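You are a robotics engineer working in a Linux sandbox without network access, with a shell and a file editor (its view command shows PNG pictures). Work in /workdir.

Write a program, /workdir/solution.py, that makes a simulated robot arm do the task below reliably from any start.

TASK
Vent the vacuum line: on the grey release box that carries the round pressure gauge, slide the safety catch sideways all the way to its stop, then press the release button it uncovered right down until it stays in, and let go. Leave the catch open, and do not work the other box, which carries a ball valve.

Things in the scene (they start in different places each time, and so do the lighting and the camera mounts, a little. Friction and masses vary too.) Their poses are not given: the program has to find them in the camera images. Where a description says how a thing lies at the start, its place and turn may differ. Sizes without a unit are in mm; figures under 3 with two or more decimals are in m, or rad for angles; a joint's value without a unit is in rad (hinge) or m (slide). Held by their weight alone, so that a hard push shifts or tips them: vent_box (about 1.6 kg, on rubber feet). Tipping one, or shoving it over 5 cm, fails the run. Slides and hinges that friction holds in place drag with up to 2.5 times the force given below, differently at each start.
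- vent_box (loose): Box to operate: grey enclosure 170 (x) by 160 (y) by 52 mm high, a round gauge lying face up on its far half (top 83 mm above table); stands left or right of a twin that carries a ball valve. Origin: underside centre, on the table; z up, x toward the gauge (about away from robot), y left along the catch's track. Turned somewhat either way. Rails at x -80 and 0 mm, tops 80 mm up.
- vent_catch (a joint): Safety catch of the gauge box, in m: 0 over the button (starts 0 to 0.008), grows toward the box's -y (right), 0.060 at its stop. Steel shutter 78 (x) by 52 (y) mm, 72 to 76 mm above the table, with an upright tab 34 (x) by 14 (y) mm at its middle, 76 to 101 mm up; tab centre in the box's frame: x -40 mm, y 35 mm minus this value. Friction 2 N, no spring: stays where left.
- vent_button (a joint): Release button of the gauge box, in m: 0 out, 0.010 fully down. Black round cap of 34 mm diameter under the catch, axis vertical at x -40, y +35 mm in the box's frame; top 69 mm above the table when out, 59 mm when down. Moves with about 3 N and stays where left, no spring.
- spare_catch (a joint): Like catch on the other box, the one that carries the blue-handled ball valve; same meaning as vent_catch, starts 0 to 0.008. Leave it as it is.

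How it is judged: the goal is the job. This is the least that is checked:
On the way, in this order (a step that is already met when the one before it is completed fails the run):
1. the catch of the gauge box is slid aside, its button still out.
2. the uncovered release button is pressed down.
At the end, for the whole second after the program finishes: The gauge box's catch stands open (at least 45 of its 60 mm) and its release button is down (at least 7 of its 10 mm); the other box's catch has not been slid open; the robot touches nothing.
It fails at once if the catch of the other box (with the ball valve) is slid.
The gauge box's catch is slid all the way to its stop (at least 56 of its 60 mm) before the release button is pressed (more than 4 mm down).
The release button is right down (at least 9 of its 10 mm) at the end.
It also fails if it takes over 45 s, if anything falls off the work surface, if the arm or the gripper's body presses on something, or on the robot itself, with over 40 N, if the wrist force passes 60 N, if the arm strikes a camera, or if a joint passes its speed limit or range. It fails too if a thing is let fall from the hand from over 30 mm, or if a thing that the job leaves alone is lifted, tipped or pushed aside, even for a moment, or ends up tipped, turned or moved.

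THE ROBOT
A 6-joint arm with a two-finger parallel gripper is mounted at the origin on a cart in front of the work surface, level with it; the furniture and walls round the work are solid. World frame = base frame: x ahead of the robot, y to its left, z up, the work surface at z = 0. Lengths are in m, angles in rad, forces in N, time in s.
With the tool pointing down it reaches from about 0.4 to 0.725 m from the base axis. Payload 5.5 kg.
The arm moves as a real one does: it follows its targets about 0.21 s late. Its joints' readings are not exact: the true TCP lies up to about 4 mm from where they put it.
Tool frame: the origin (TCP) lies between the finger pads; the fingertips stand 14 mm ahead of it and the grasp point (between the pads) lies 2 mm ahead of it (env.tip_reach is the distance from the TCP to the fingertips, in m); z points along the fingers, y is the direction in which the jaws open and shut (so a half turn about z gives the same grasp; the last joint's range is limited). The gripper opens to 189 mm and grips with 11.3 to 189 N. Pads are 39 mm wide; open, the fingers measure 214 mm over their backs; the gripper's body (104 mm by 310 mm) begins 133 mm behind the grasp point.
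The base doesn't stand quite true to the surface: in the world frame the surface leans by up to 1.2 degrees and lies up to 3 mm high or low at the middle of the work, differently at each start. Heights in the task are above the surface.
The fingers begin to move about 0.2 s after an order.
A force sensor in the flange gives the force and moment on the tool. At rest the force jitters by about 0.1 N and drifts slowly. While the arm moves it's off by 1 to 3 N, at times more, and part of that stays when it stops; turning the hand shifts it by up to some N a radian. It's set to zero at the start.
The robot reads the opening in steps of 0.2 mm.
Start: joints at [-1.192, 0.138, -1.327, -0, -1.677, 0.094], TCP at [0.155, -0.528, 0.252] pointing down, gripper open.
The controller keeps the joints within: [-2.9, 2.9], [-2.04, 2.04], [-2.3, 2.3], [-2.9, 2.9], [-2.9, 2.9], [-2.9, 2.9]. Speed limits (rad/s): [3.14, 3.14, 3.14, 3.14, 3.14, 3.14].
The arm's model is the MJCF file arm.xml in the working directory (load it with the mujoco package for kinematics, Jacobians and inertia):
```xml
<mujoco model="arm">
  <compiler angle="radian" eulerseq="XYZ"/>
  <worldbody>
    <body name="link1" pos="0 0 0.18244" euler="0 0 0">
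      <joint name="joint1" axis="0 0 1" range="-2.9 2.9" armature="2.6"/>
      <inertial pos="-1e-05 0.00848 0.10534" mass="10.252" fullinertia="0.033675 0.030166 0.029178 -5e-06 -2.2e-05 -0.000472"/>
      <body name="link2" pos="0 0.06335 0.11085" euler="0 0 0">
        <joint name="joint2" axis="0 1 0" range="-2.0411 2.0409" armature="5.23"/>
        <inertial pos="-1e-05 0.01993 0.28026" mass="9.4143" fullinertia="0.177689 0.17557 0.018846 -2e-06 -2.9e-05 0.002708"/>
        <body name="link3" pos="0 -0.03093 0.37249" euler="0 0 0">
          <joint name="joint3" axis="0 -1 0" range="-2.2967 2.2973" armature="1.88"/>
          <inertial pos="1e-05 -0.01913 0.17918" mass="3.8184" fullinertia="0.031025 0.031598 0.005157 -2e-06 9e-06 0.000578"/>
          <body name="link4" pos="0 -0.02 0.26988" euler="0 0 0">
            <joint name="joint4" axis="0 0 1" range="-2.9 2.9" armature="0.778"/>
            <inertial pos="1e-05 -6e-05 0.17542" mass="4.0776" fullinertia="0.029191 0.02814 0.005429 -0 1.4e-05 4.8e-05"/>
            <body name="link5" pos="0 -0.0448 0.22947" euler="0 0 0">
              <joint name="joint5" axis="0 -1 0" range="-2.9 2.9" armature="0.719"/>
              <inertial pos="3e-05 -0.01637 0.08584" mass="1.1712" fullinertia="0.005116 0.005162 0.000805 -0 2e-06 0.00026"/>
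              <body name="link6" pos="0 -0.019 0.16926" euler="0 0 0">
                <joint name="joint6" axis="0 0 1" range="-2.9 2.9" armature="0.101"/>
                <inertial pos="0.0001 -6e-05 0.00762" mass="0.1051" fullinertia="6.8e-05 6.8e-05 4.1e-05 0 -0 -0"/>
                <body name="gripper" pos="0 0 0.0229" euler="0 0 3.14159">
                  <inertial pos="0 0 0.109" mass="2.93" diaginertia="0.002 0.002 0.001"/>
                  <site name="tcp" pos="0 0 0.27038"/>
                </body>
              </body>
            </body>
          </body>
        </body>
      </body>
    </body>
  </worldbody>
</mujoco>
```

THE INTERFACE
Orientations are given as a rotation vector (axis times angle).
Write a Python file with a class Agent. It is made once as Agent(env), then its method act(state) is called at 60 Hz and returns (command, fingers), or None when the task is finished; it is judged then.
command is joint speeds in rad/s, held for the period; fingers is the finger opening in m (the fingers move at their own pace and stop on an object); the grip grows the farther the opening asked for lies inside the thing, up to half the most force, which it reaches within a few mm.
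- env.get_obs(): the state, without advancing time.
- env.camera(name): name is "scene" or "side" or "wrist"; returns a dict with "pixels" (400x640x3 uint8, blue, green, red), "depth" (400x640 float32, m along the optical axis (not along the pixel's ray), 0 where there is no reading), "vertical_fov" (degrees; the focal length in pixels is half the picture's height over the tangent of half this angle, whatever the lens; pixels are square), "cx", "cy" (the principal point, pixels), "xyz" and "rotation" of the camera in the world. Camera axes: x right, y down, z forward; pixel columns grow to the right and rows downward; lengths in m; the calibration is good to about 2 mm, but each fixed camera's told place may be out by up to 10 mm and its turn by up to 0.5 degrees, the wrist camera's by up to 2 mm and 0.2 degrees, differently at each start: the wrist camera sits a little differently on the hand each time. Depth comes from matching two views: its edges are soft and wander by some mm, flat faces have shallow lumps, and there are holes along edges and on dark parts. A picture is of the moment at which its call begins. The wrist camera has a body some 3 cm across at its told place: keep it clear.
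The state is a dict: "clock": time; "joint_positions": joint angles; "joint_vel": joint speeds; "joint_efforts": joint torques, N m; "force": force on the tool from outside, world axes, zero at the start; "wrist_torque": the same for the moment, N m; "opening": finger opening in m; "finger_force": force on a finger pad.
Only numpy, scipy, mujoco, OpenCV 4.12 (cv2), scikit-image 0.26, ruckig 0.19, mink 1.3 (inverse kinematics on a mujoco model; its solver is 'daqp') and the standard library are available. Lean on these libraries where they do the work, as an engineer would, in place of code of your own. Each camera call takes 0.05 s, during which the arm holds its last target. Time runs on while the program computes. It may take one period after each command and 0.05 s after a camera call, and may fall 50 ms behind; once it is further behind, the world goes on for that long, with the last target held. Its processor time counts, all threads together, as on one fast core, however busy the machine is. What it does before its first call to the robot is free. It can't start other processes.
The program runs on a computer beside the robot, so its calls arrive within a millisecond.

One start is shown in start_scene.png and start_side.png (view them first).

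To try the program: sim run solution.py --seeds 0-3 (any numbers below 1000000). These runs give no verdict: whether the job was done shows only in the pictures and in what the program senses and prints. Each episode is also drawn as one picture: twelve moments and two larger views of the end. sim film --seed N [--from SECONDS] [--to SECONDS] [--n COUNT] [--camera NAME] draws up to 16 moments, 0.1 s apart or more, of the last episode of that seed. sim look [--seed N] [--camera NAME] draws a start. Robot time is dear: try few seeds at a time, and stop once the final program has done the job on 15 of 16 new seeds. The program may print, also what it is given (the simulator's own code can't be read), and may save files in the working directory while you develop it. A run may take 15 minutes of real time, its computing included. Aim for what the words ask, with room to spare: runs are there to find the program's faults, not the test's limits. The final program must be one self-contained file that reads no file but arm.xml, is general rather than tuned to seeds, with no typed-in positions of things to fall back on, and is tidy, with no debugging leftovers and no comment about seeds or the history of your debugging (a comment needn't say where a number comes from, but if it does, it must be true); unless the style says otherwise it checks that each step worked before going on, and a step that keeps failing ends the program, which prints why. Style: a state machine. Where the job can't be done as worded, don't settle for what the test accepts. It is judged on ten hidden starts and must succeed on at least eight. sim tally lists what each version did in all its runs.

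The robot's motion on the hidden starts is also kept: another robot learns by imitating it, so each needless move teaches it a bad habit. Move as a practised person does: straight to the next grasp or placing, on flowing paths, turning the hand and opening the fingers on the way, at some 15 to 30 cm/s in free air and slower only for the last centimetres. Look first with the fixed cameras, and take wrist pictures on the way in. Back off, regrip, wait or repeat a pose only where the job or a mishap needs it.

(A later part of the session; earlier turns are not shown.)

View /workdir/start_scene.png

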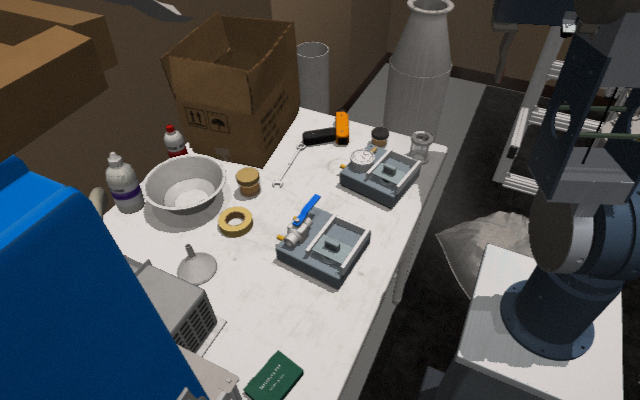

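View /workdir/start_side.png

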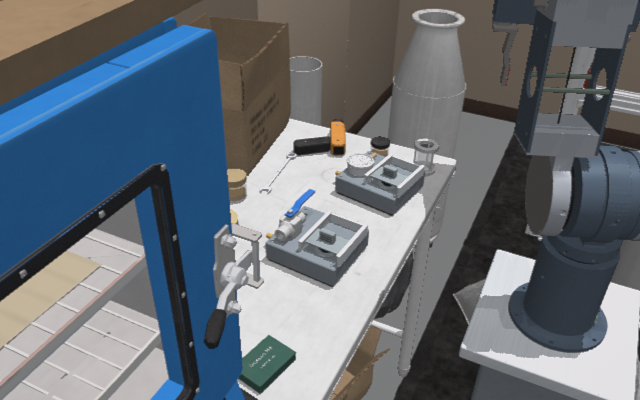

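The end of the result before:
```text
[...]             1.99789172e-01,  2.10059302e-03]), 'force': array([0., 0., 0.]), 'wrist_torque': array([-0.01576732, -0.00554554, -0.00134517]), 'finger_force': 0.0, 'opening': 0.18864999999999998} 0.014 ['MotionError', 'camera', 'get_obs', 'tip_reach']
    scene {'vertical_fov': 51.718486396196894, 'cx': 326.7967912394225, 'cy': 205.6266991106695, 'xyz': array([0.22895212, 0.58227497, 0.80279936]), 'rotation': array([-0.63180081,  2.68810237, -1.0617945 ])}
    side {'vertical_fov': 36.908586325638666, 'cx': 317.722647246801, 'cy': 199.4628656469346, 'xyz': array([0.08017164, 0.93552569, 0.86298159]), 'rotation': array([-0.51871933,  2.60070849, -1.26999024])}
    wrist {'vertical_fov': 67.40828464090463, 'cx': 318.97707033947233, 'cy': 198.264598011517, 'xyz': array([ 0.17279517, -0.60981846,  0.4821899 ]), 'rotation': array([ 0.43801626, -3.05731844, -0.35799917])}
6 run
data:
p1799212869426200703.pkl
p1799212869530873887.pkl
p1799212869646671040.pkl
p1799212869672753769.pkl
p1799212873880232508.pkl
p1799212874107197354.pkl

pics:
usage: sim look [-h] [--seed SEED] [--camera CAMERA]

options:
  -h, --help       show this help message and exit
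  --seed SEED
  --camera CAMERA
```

```bash
cd /workdir; cat > viz.py <<'E'
import numpy as np, pickle, glob, cv2
from scipy.spatial.transform import Rotation as R
def cloud(c):
    d=c['depth'];h,w=d.shape;f=h/2/np.tan(np.radians(c['vertical_fov'])/2)
    v,u=np.mgrid[:h,:w]
    P=np.stack([(u-c['cx'])/f*d,(v-c['cy'])/f*d,d],-1)
    return P@R.from_rotvec(c['rotation']).as_matrix().T+c['xyz'], d>0
def top(c,res=.002,zr=(-.02,.13)):
    P,m=cloud(c);P=P[m];C=c['pixels'][m]
    k=(P[:,2]<.5)&(P[:,0]>.2)&(P[:,0]<1.0)&(abs(P[:,1])<.6);P=P[k];C=C[k]
    o=np.argsort(P[:,2]);P=P[o];C=C[o]
    i=((1.0-P[:,0])/res).astype(int);j=((.6-P[:,1])/res).astype(int)
    im=np.zeros((int(.8/res)+2,int(1.2/res)+2,3),np.uint8);hm=im.copy()
    col=cv2.applyColorMap(np.clip((P[:,2]-zr[0])/(zr[1]-zr[0])*255,0,255).astype(np.uint8)[:,None],cv2.COLORMAP_TURBO)[:,0]
    for a in (0,1):
      for b in (0,1): im[i+a,j+b]=C;hm[i+a,j+b]=col
    return im,hm
if __name__=='__main__':
    fs=sorted(glob.glob('data/p*.pkl'))
    D=[pickle.load(open(f,'rb')) for f in fs]
    cv2.imwrite('a.png',np.vstack([np.hstack([d[n]['pixels'] for n in('scene','side','wrist')]) for d in D[:4]]))
    cv2.imwrite('b.png',np.vstack([np.hstack([top(d['scene'])[0],top(d['scene'])[1],top(d['side'])[1]]) for d in D[2:]]))
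E
python viz.py
```

View /workdir/a.png

View /workdir/b.png

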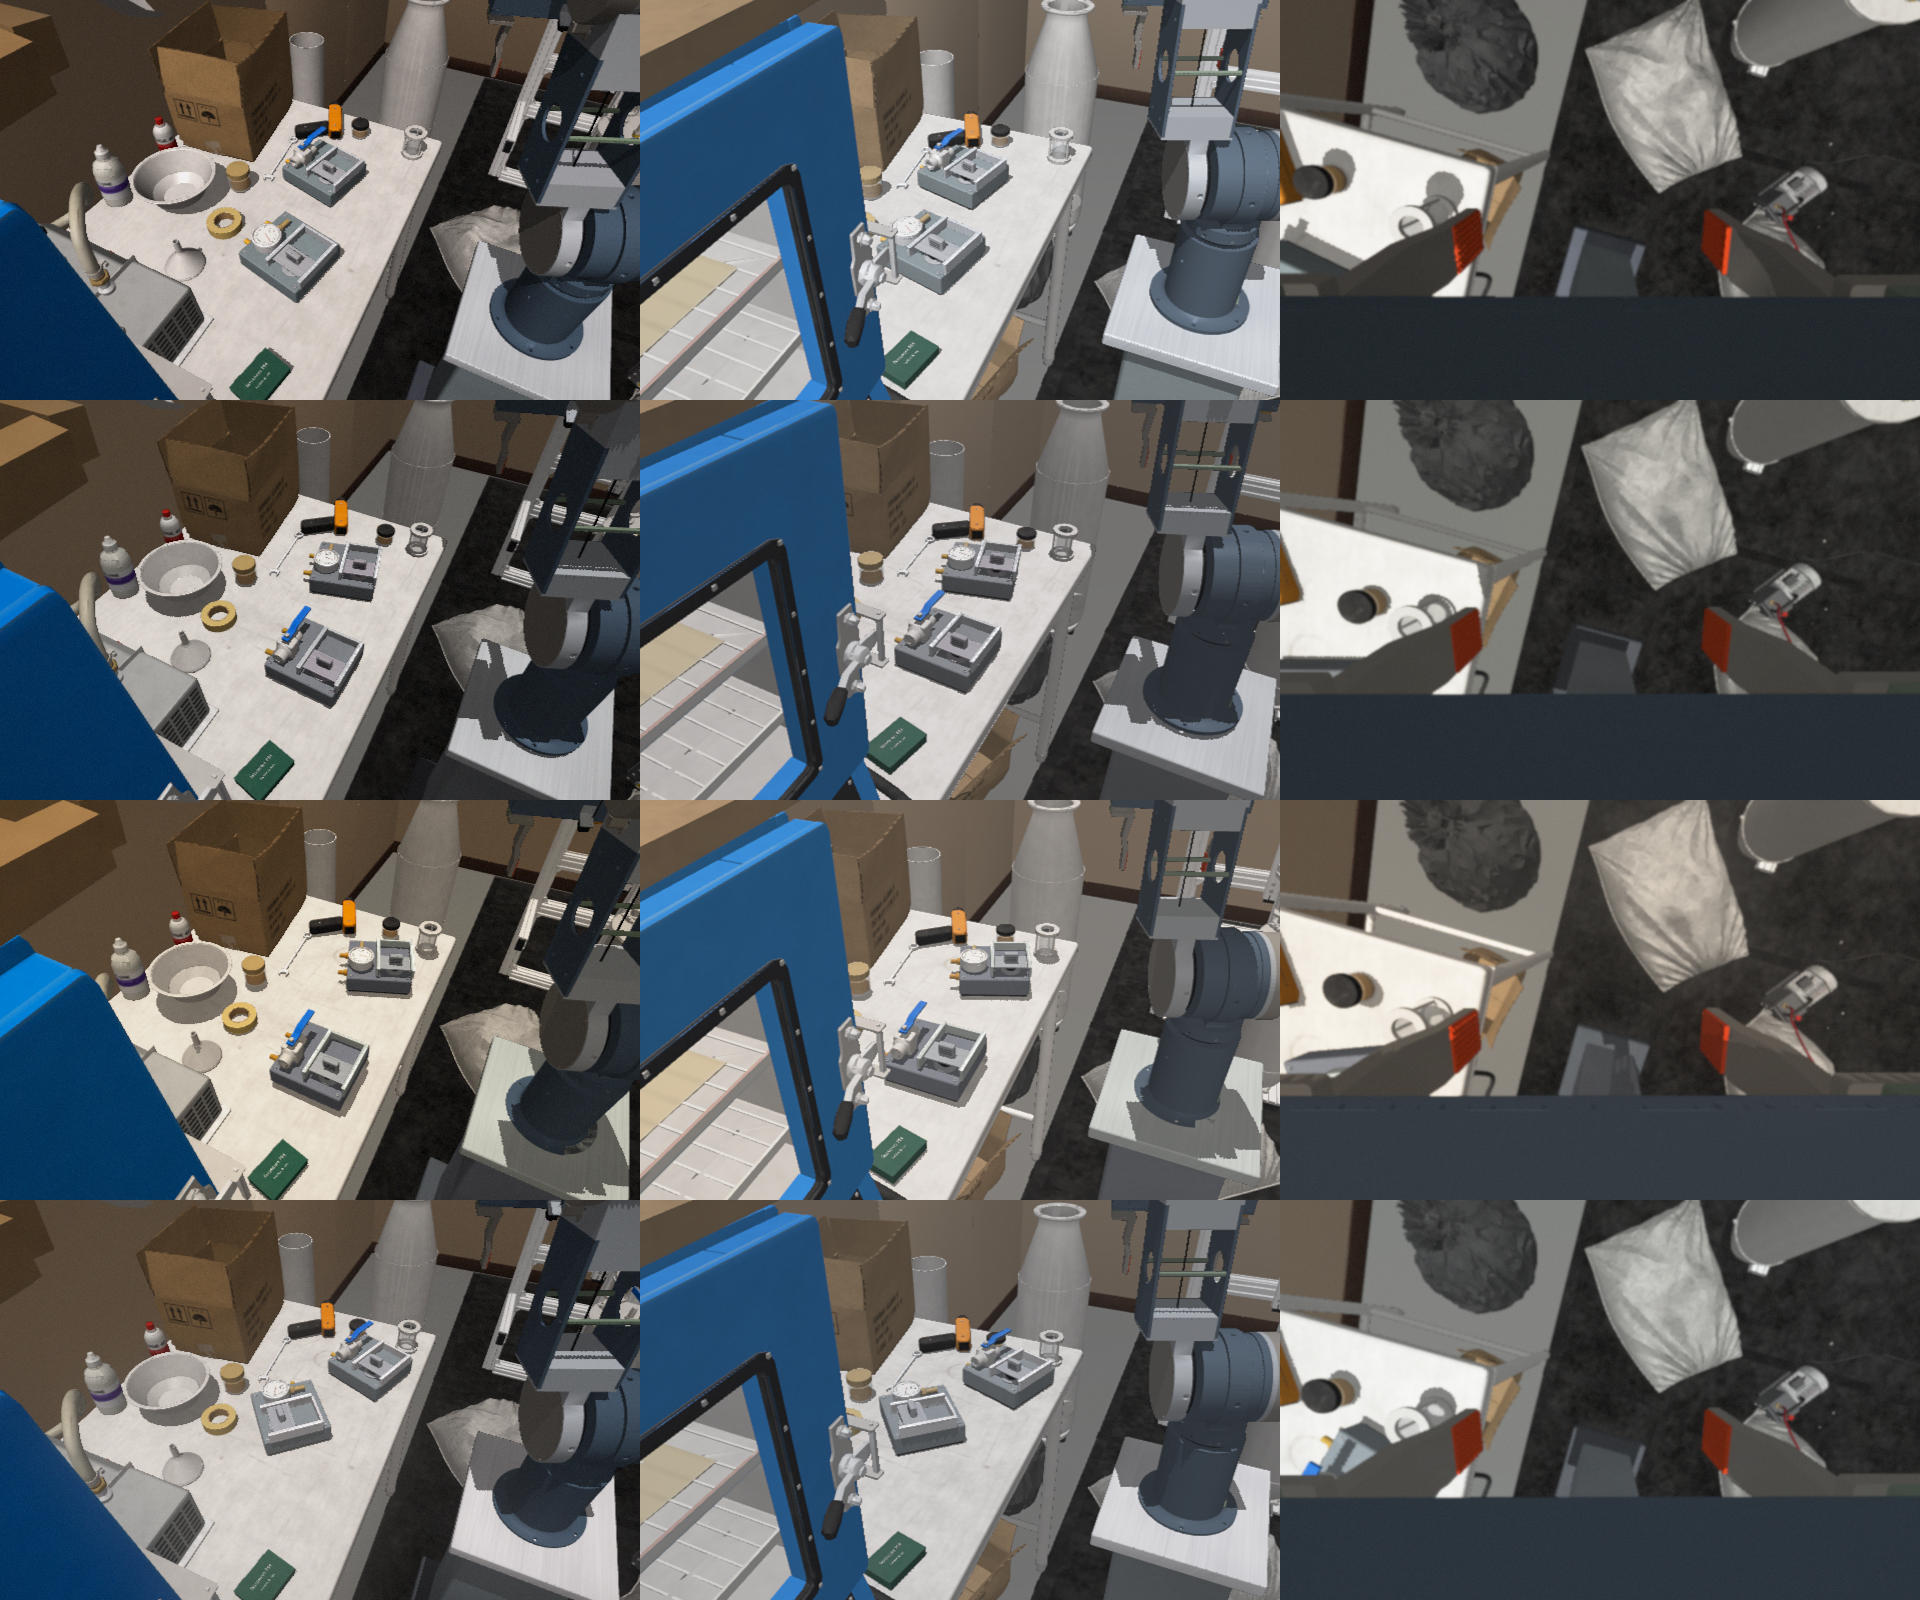

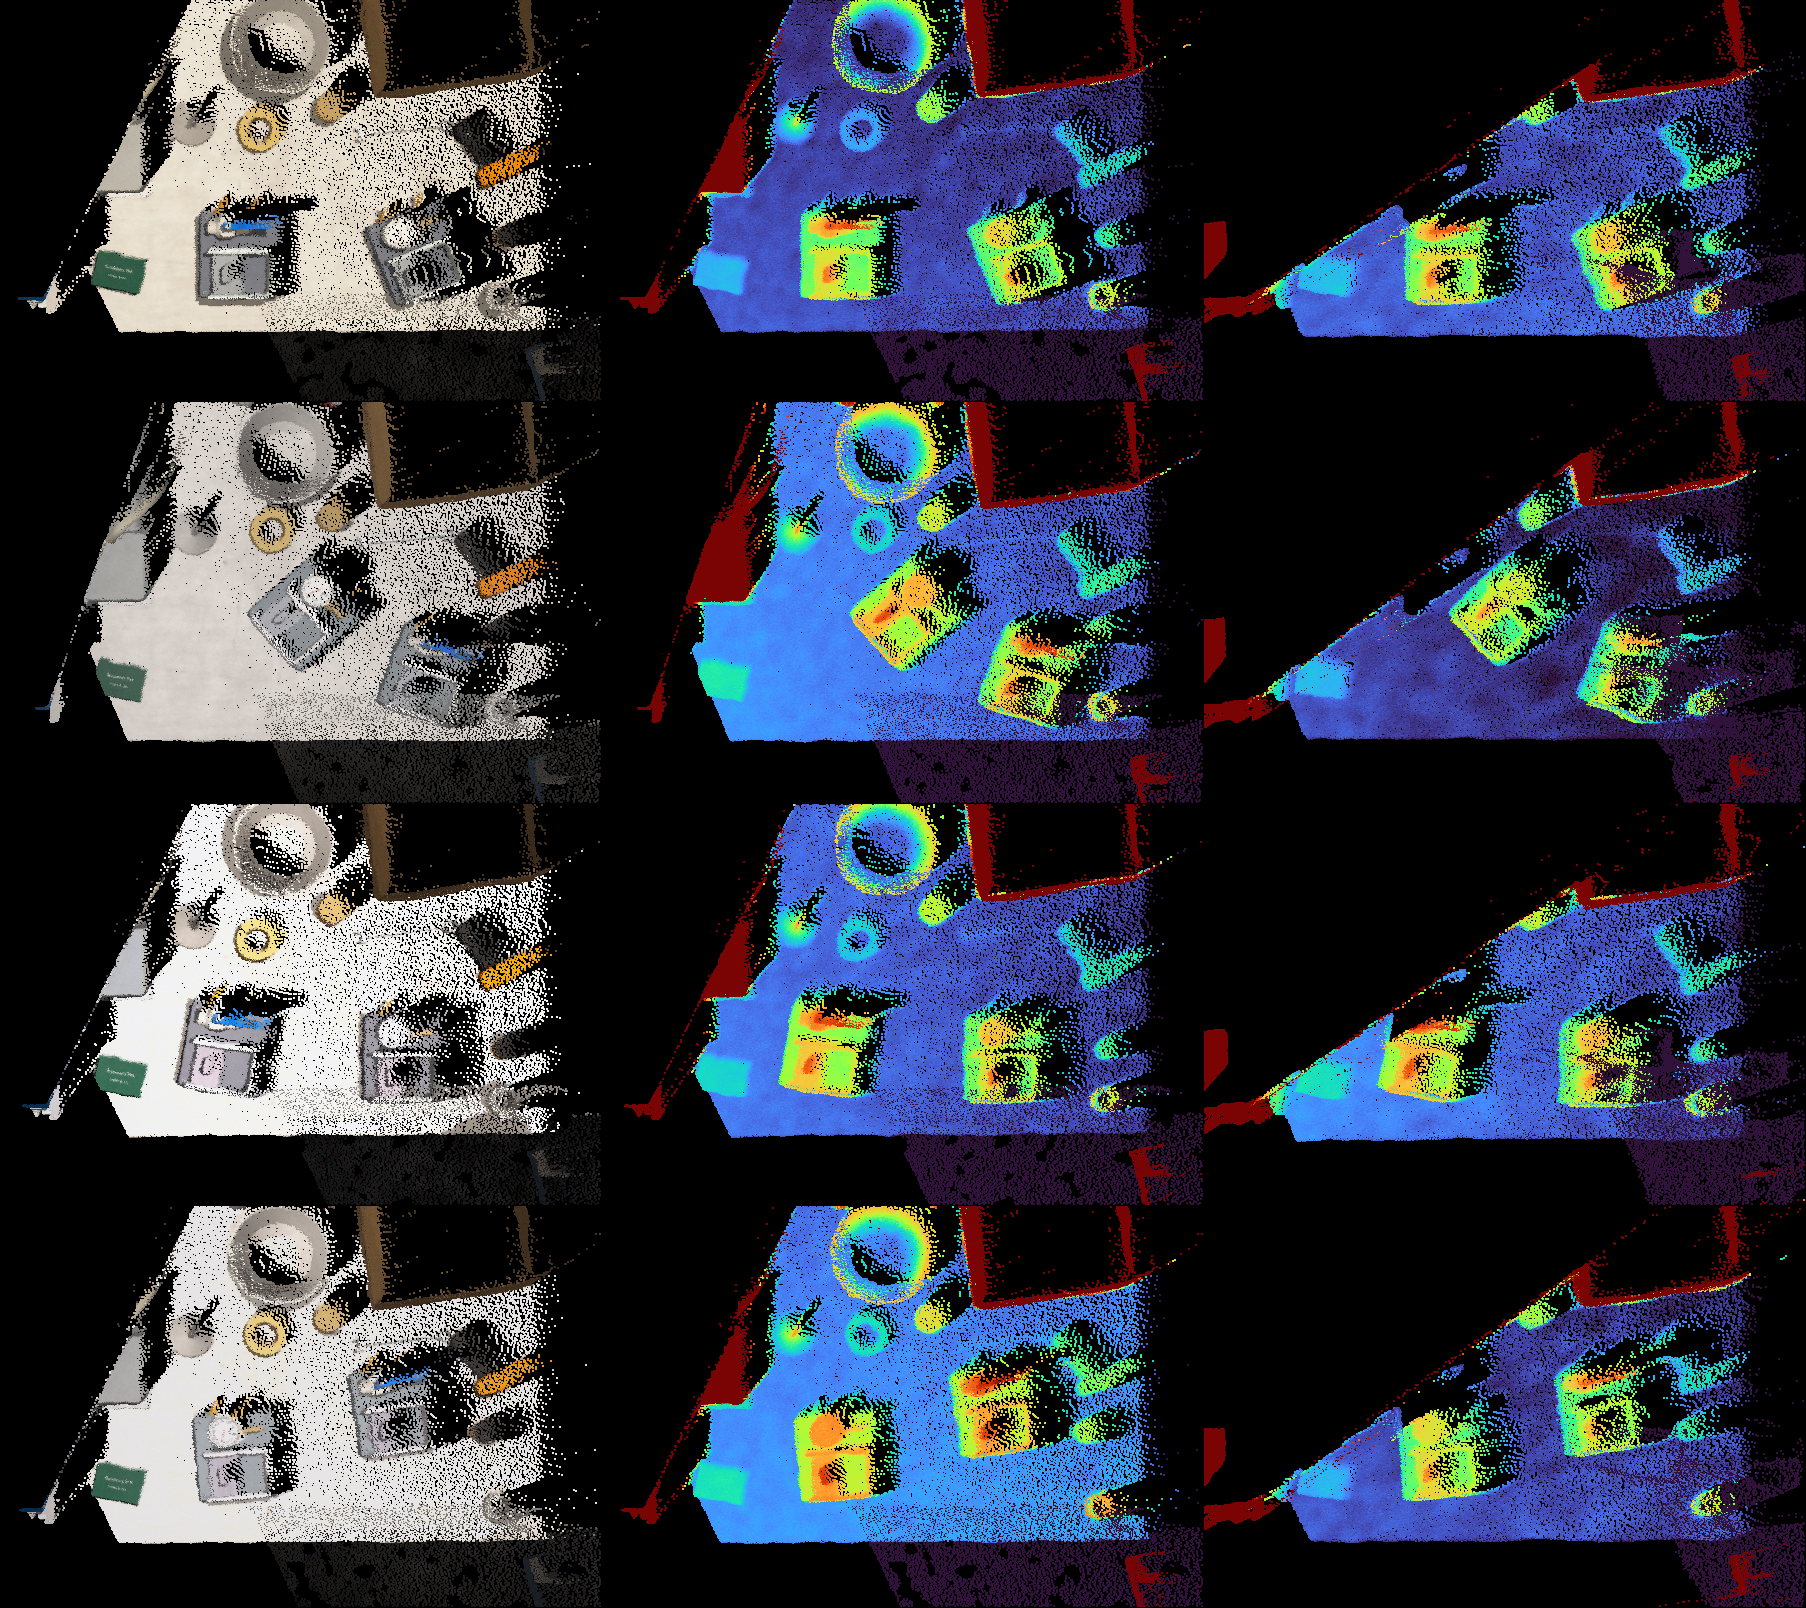

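```bash
cd /workdir; cat > probe2.py <<'E'
import numpy as np, pickle, time, mujoco
from scipy.spatial.transform import Rotation as R
class Agent:
    def __init__(s, env):
        s.env=env; s.m=mujoco.MjModel.from_xml_path('arm.xml'); s.d=mujoco.MjData(s.m); s.g=None; s.log=[]; s.pics=[]
    def fk(s,q):
        s.d.qpos[:]=q; mujoco.mj_kinematics(s.m,s.d); mujoco.mj_comPos(s.m,s.d)
        return s.d.site_xpos[0].copy(), s.d.site_xmat[0].reshape(3,3).copy()
    def ik(s,p,Rm,q):
        q=q.copy()
        for _ in range(30):
            a,B=s.fk(q); J=np.zeros((6,6)); mujoco.mj_jacSite(s.m,s.d,J[:3],J[3:],0)
            q+=0.5*np.linalg.solve(J,np.r_[p-a,R.from_matrix(Rm@B.T).as_rotvec()])
        return q
    def move(s,q1,T,f):
        q0=s.q.copy();n=int(T*60)
        for i in range(1,n+1):
            u=i/n;q=q0+(q1-q0)*u**3*(10-15*u+6*u*u);v=(q-s.q)*60;s.q=q
            yield v,f
    def wait(s,T,f):
        for i in range(int(T*60)): yield np.zeros(6),f
    def snap(s):
        s.pics.append((s.env.get_obs(),s.env.camera('wrist')))
    def run(s):
        s.q=s.st['joint_positions'].copy(); p,R0=s.fk(s.q); print(p,R0)
        s.sc=s.env.camera('scene')
        Rd=np.diag([-1.,1,-1]) if R0[1,0]>0 else np.diag([1.,-1,-1])
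        for pos,T,f in [((.48,.22,.25),3,.08),((.48,.22,.18),1,.08),((.48,.22,.18),1,0),((.48,.16,.18),1,0),((.42,.22,.16),1,0),((.48,-.17,.2),2,.0)]:
            yield from s.move(s.ik(np.array(pos),Rd,s.q),T,f); yield from s.wait(.6,f); s.snap()
        for i in range(30):
            v=np.array([.05,0,0,0,0,0]); s.q=s.q+v/60; yield v,0
        yield from s.wait(.8,0)
        pickle.dump((s.log,s.pics,s.sc),open('data/w.pkl','wb'))
    def act(s, st):
        s.st=st
        if s.g is None: s.g=s.run()
        r=next(s.g,None); s.log.append((st,s.q.copy())); return r
E
sim run probe2.py --seeds 5; cat > v2.py <<'E'
from viz import *
log,pics,sc=pickle.load(open('data/w.pkl','rb'))
rows=[]
for st,c in pics:
    P,m=cloud(c); col=cv2.applyColorMap(np.clip((P[...,2]+.01)/.13*255,0,255).astype(np.uint8),cv2.COLORMAP_TURBO); col[~m]=0
    rows.append(np.vstack([c['pixels'],col]))
cv2.imwrite('a.png',np.vstack([np.hstack(rows[:3]),np.hstack(rows[3:])]))
for st,q in log[-80:-20:2]: print(round(st['clock'],3), np.round((q-st['joint_positions'])*1e3,2), np.round(st['joint_vel'][0],4), st['force'].round(1))
E
python v2.py
```

View /workdir/a.png

```text
seed 5: ran (15.55 s)
  peaks (forces smoothed over 0.04 s; joint_speed as a share of its limit): {'wrist_N': 2.08, 'joint_speed': 0.34}
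  printed:
    [ 0.15453433 -0.52765619  0.25204105] [[ 2.80997719e-01 -9.59708406e-01 -2.38399819e-04]
     [-9.59708023e-01 -2.80997820e-01  8.57355470e-04]
     [-8.89801082e-04 -1.21207127e-05 -9.99999604e-01]]
seed 5 drawn, picture: /workdir/pics/film_7_5.png
1 run
12.867 [-0.27  0.52 -0.18  0.75 -0.11 -0.08] 0.0002 [-2.6 -4.1  0.3]
12.9 [ 0.61  0.51 -0.18  0.73 -0.1  -0.06] 0.0 [-3.  -4.   0.2]
12.983 [ 2.37  0.49 -0.24  0.74 -0.07 -0.03] -0.0016 [-2.8 -4.   0.3]
13.017 [ 4.04  0.48 -0.25  0.73 -0.06 -0.04] 0.0002 [-2.7 -4.5  0.1]
13.05 [ 5.71  0.47 -0.25  0.75 -0.04 -0.01] -0.0007 [-2.7 -4.1  0.2]
13.083 [ 7.37  0.46 -0.27  0.73 -0.04 -0.03] 0.0014 [-2.5 -4.1  0.4]
13.117 [ 9.05  0.48 -0.29  0.73 -0.03 -0.01] 0.0003 [-2.8 -4.2  0.1]
13.15 [ 1.071e+01  4.800e-01 -2.800e-01  7.200e-01 -3.000e-02 -1.000e-02] 0.0013 [-3.  -4.1  0.2]
13.183 [ 1.208e+01  4.600e-01 -2.800e-01  7.400e-01 -1.000e-02 -3.000e-02] 0.0178 [-2.9 -5.  -0.3]
13.217 [12.91  0.46 -0.29  0.62  0.   -0.02] 0.0281 [-3.2 -5.6 -0.1]
13.25 [ 1.338e+01  4.500e-01 -2.900e-01  8.000e-02  1.000e-02  0.000e+00] 0.0399 [-2.9 -4.3 -0.3]
13.283 [ 1.357e+01  4.700e-01 -2.900e-01 -2.100e-01 -1.000e-02 -1.000e-02] 0.0475 [-2.5 -4.6 -0.6]
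13.317 [ 1.357e+01  4.700e-01 -2.900e-01 -2.600e-01  1.000e-02 -1.000e-02] 0.0516 [-2.2 -4.4 -0.4]
13.35 [ 1.346e+01  4.600e-01 -3.000e-01 -2.400e-01 -0.000e+00 -1.000e-02] 0.0526 [-2.6 -4.4 -0.1]
13.383 [ 1.325e+01  4.600e-01 -2.900e-01 -2.400e-01 -2.000e-02 -1.000e-02] 0.0572 [-2.9 -4.8 -0.3]
13.417 [ 1.3e+01  4.5e-01 -2.9e-01 -2.5e-01  0.0e+00 -1.0e-02] 0.0604 [-2.9 -5.  -0.1]
13.45 [11.91  0.47 -0.29 -0.24 -0.02 -0.  ] 0.0571 [-2.5 -4.6 -0.1]
13.483 [ 9.97  0.46 -0.3  -0.24 -0.01 -0.01] 0.0587 [-2.7 -4.7 -0.4]
13.517 [ 8.07  0.45 -0.29 -0.25 -0.02 -0.02] 0.0558 [-2.8 -4.6 -0.1]
13.55 [ 6.34  0.46 -0.28 -0.27 -0.03 -0.03] 0.0482 [-3.  -4.3  0.1]
13.583 [ 4.84  0.47 -0.3  -0.26 -0.01 -0.01] 0.0401 [-2.7 -4.1 -0.1]
13.617 [ 3.63  0.46 -0.29 -0.25 -0.01 -0.  ] 0.0313 [-2.6 -4.1 -0.2]
13.65 [ 2.7   0.48 -0.29 -0.26 -0.02 -0.02] 0.0224 [-2.5 -4.5 -0. ]
13.683 [ 1.97  0.45 -0.28 -0.26 -0.02 -0.01] 0.0201 [-2.5 -4.9 -0. ]
13.717 [ 1.42  0.46 -0.29 -0.26 -0.01  0.  ] 0.0153 [-2.6 -4.9 -0.3]
13.75 [ 1.02  0.46 -0.3  -0.26 -0.01 -0.01] 0.0094 [-2.2 -5.  -0.2]
13.783 [ 0.71  0.46 -0.29 -0.24 -0.   -0.01] 0.0066 [-2.4 -4.7  0.1]
13.817 [ 0.52  0.46 -0.3  -0.25 -0.   -0.03] 0.0043 [-2.4 -4.7 -0.1]
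13.85 [ 0.34  0.46 -0.3  -0.24  0.   -0.02] 0.0016 [-2.5 -4.7 -0.4]
13.883 [ 0.25  0.46 -0.3  -0.25 -0.01 -0.  ] 0.0019 [-2.5 -4.7 -0.1]
```

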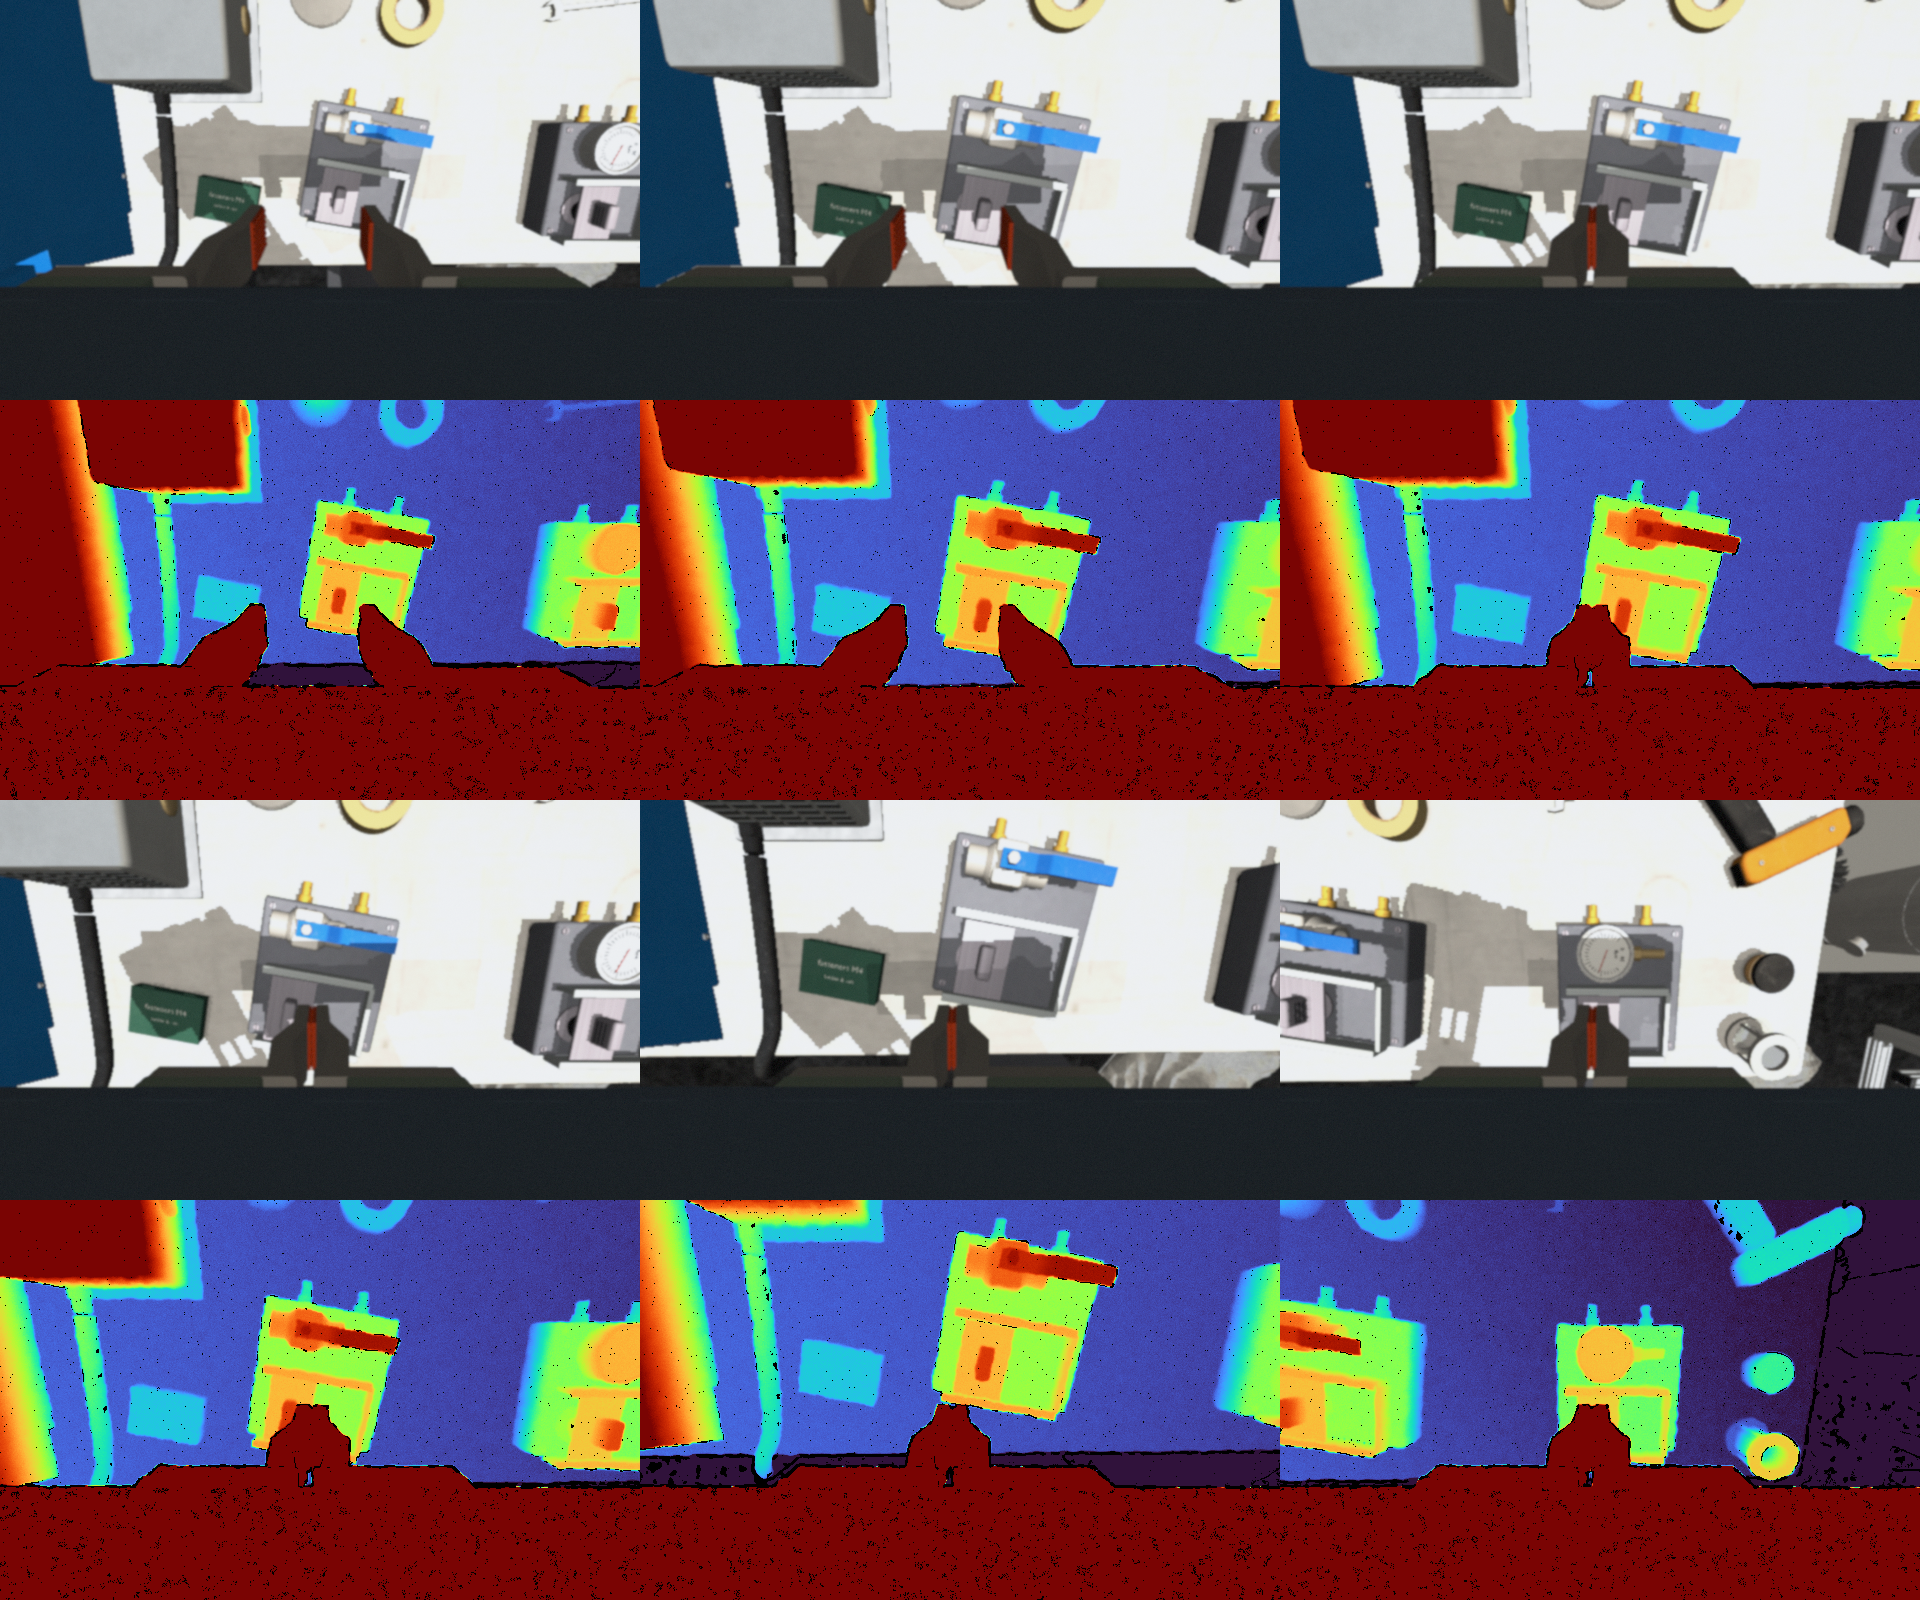

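```bash
cd /workdir; cat > v3.py <<'E'
from viz import *
import mujoco
import matplotlib; matplotlib.use('Agg'); import matplotlib.pyplot as plt
log,pics,sc=pickle.load(open('data/w.pkl','rb'))
m=mujoco.MjModel.from_xml_path('arm.xml');d=mujoco.MjData(m)
fig,ax=plt.subplots(2,3,figsize=(21,14));ax=ax.ravel()
for a,k,(cx,cy) in ((ax[0],4,(.49,.19)),(ax[1],5,(.47,-.19)),(ax[2],1,(.49,.19))):
    st,c=pics[k];P,ok=cloud(c);P=P[ok]
    t=P[(abs(P[:,2])<.015)&(abs(P[:,0]-cx)<.2)&(abs(P[:,1]-cy)<.2)]
    for _ in range(3):
        A=np.c_[t[:,:2],np.ones(len(t))];w=np.linalg.lstsq(A,t[:,2],rcond=None)[0];t=t[abs(A@w-t[:,2])<.003]
    print(w)
    h=P[:,2]-P[:,:2]@w[:2]-w[2]
    s=(h>.04)&(h<.13)&(abs(P[:,0]-cx)<.14)&(abs(P[:,1]-cy)<.13)
    (x,y),wh,an=cv2.minAreaRect(P[s&(h<.056)&(h>.048),:2].astype(np.float32));an=np.radians((an+45)%90-45);print(x,y,wh,an)
    L=(P[s,:2]-[x,y])@np.array([[np.cos(an),-np.sin(an)],[np.sin(an),np.cos(an)]])*1e3
    p=a.scatter(L[:,0],L[:,1],c=h[s]*1e3,s=14,cmap='turbo',vmin=45,vmax=105);a.set_aspect(1);a.set_xticks(range(-90,91,10));a.set_yticks(range(-90,91,10));a.grid(alpha=.3)
plt.colorbar(p)
for k in (2,4,5):
    st,c=pics[k];d.qpos[:]=st['joint_positions'];mujoco.mj_kinematics(m,d);Rm=d.site_xmat[0].reshape(3,3)
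    print('cam',(c['xyz']-d.site_xpos[0])@Rm,R.from_matrix(Rm.T@R.from_rotvec(c['rotation']).as_matrix()).as_rotvec(),st['opening'],st['finger_force'])
P,ok=cloud(c);T=(P[ok]-d.site_xpos[0])@Rm*1e3;T=T[(T[:,2]<40)&(T[:,2]>-110)&(abs(T[:,1])<60)]
ax[3].scatter(T[:,1],-T[:,2],c=T[:,0],s=4);ax[4].scatter(T[:,0],-T[:,2],c=T[:,1],s=4)
for a in ax[3:5]: a.set_aspect(1);a.grid()
ax[5].imshow(c['pixels'][100:300,220:420,::-1])
plt.tight_layout();plt.savefig('a.png',dpi=90)
E
python v3.py
```

View /workdir/a.png

```text
Traceback (most recent call last):
  File "/workdir/v3.py", line 3, in <module>
    import matplotlib; matplotlib.use('Agg'); import matplotlib.pyplot as plt
    ^^^^^^^^^^^^^^^^^
ModuleNotFoundError: No module named 'matplotlib'
```

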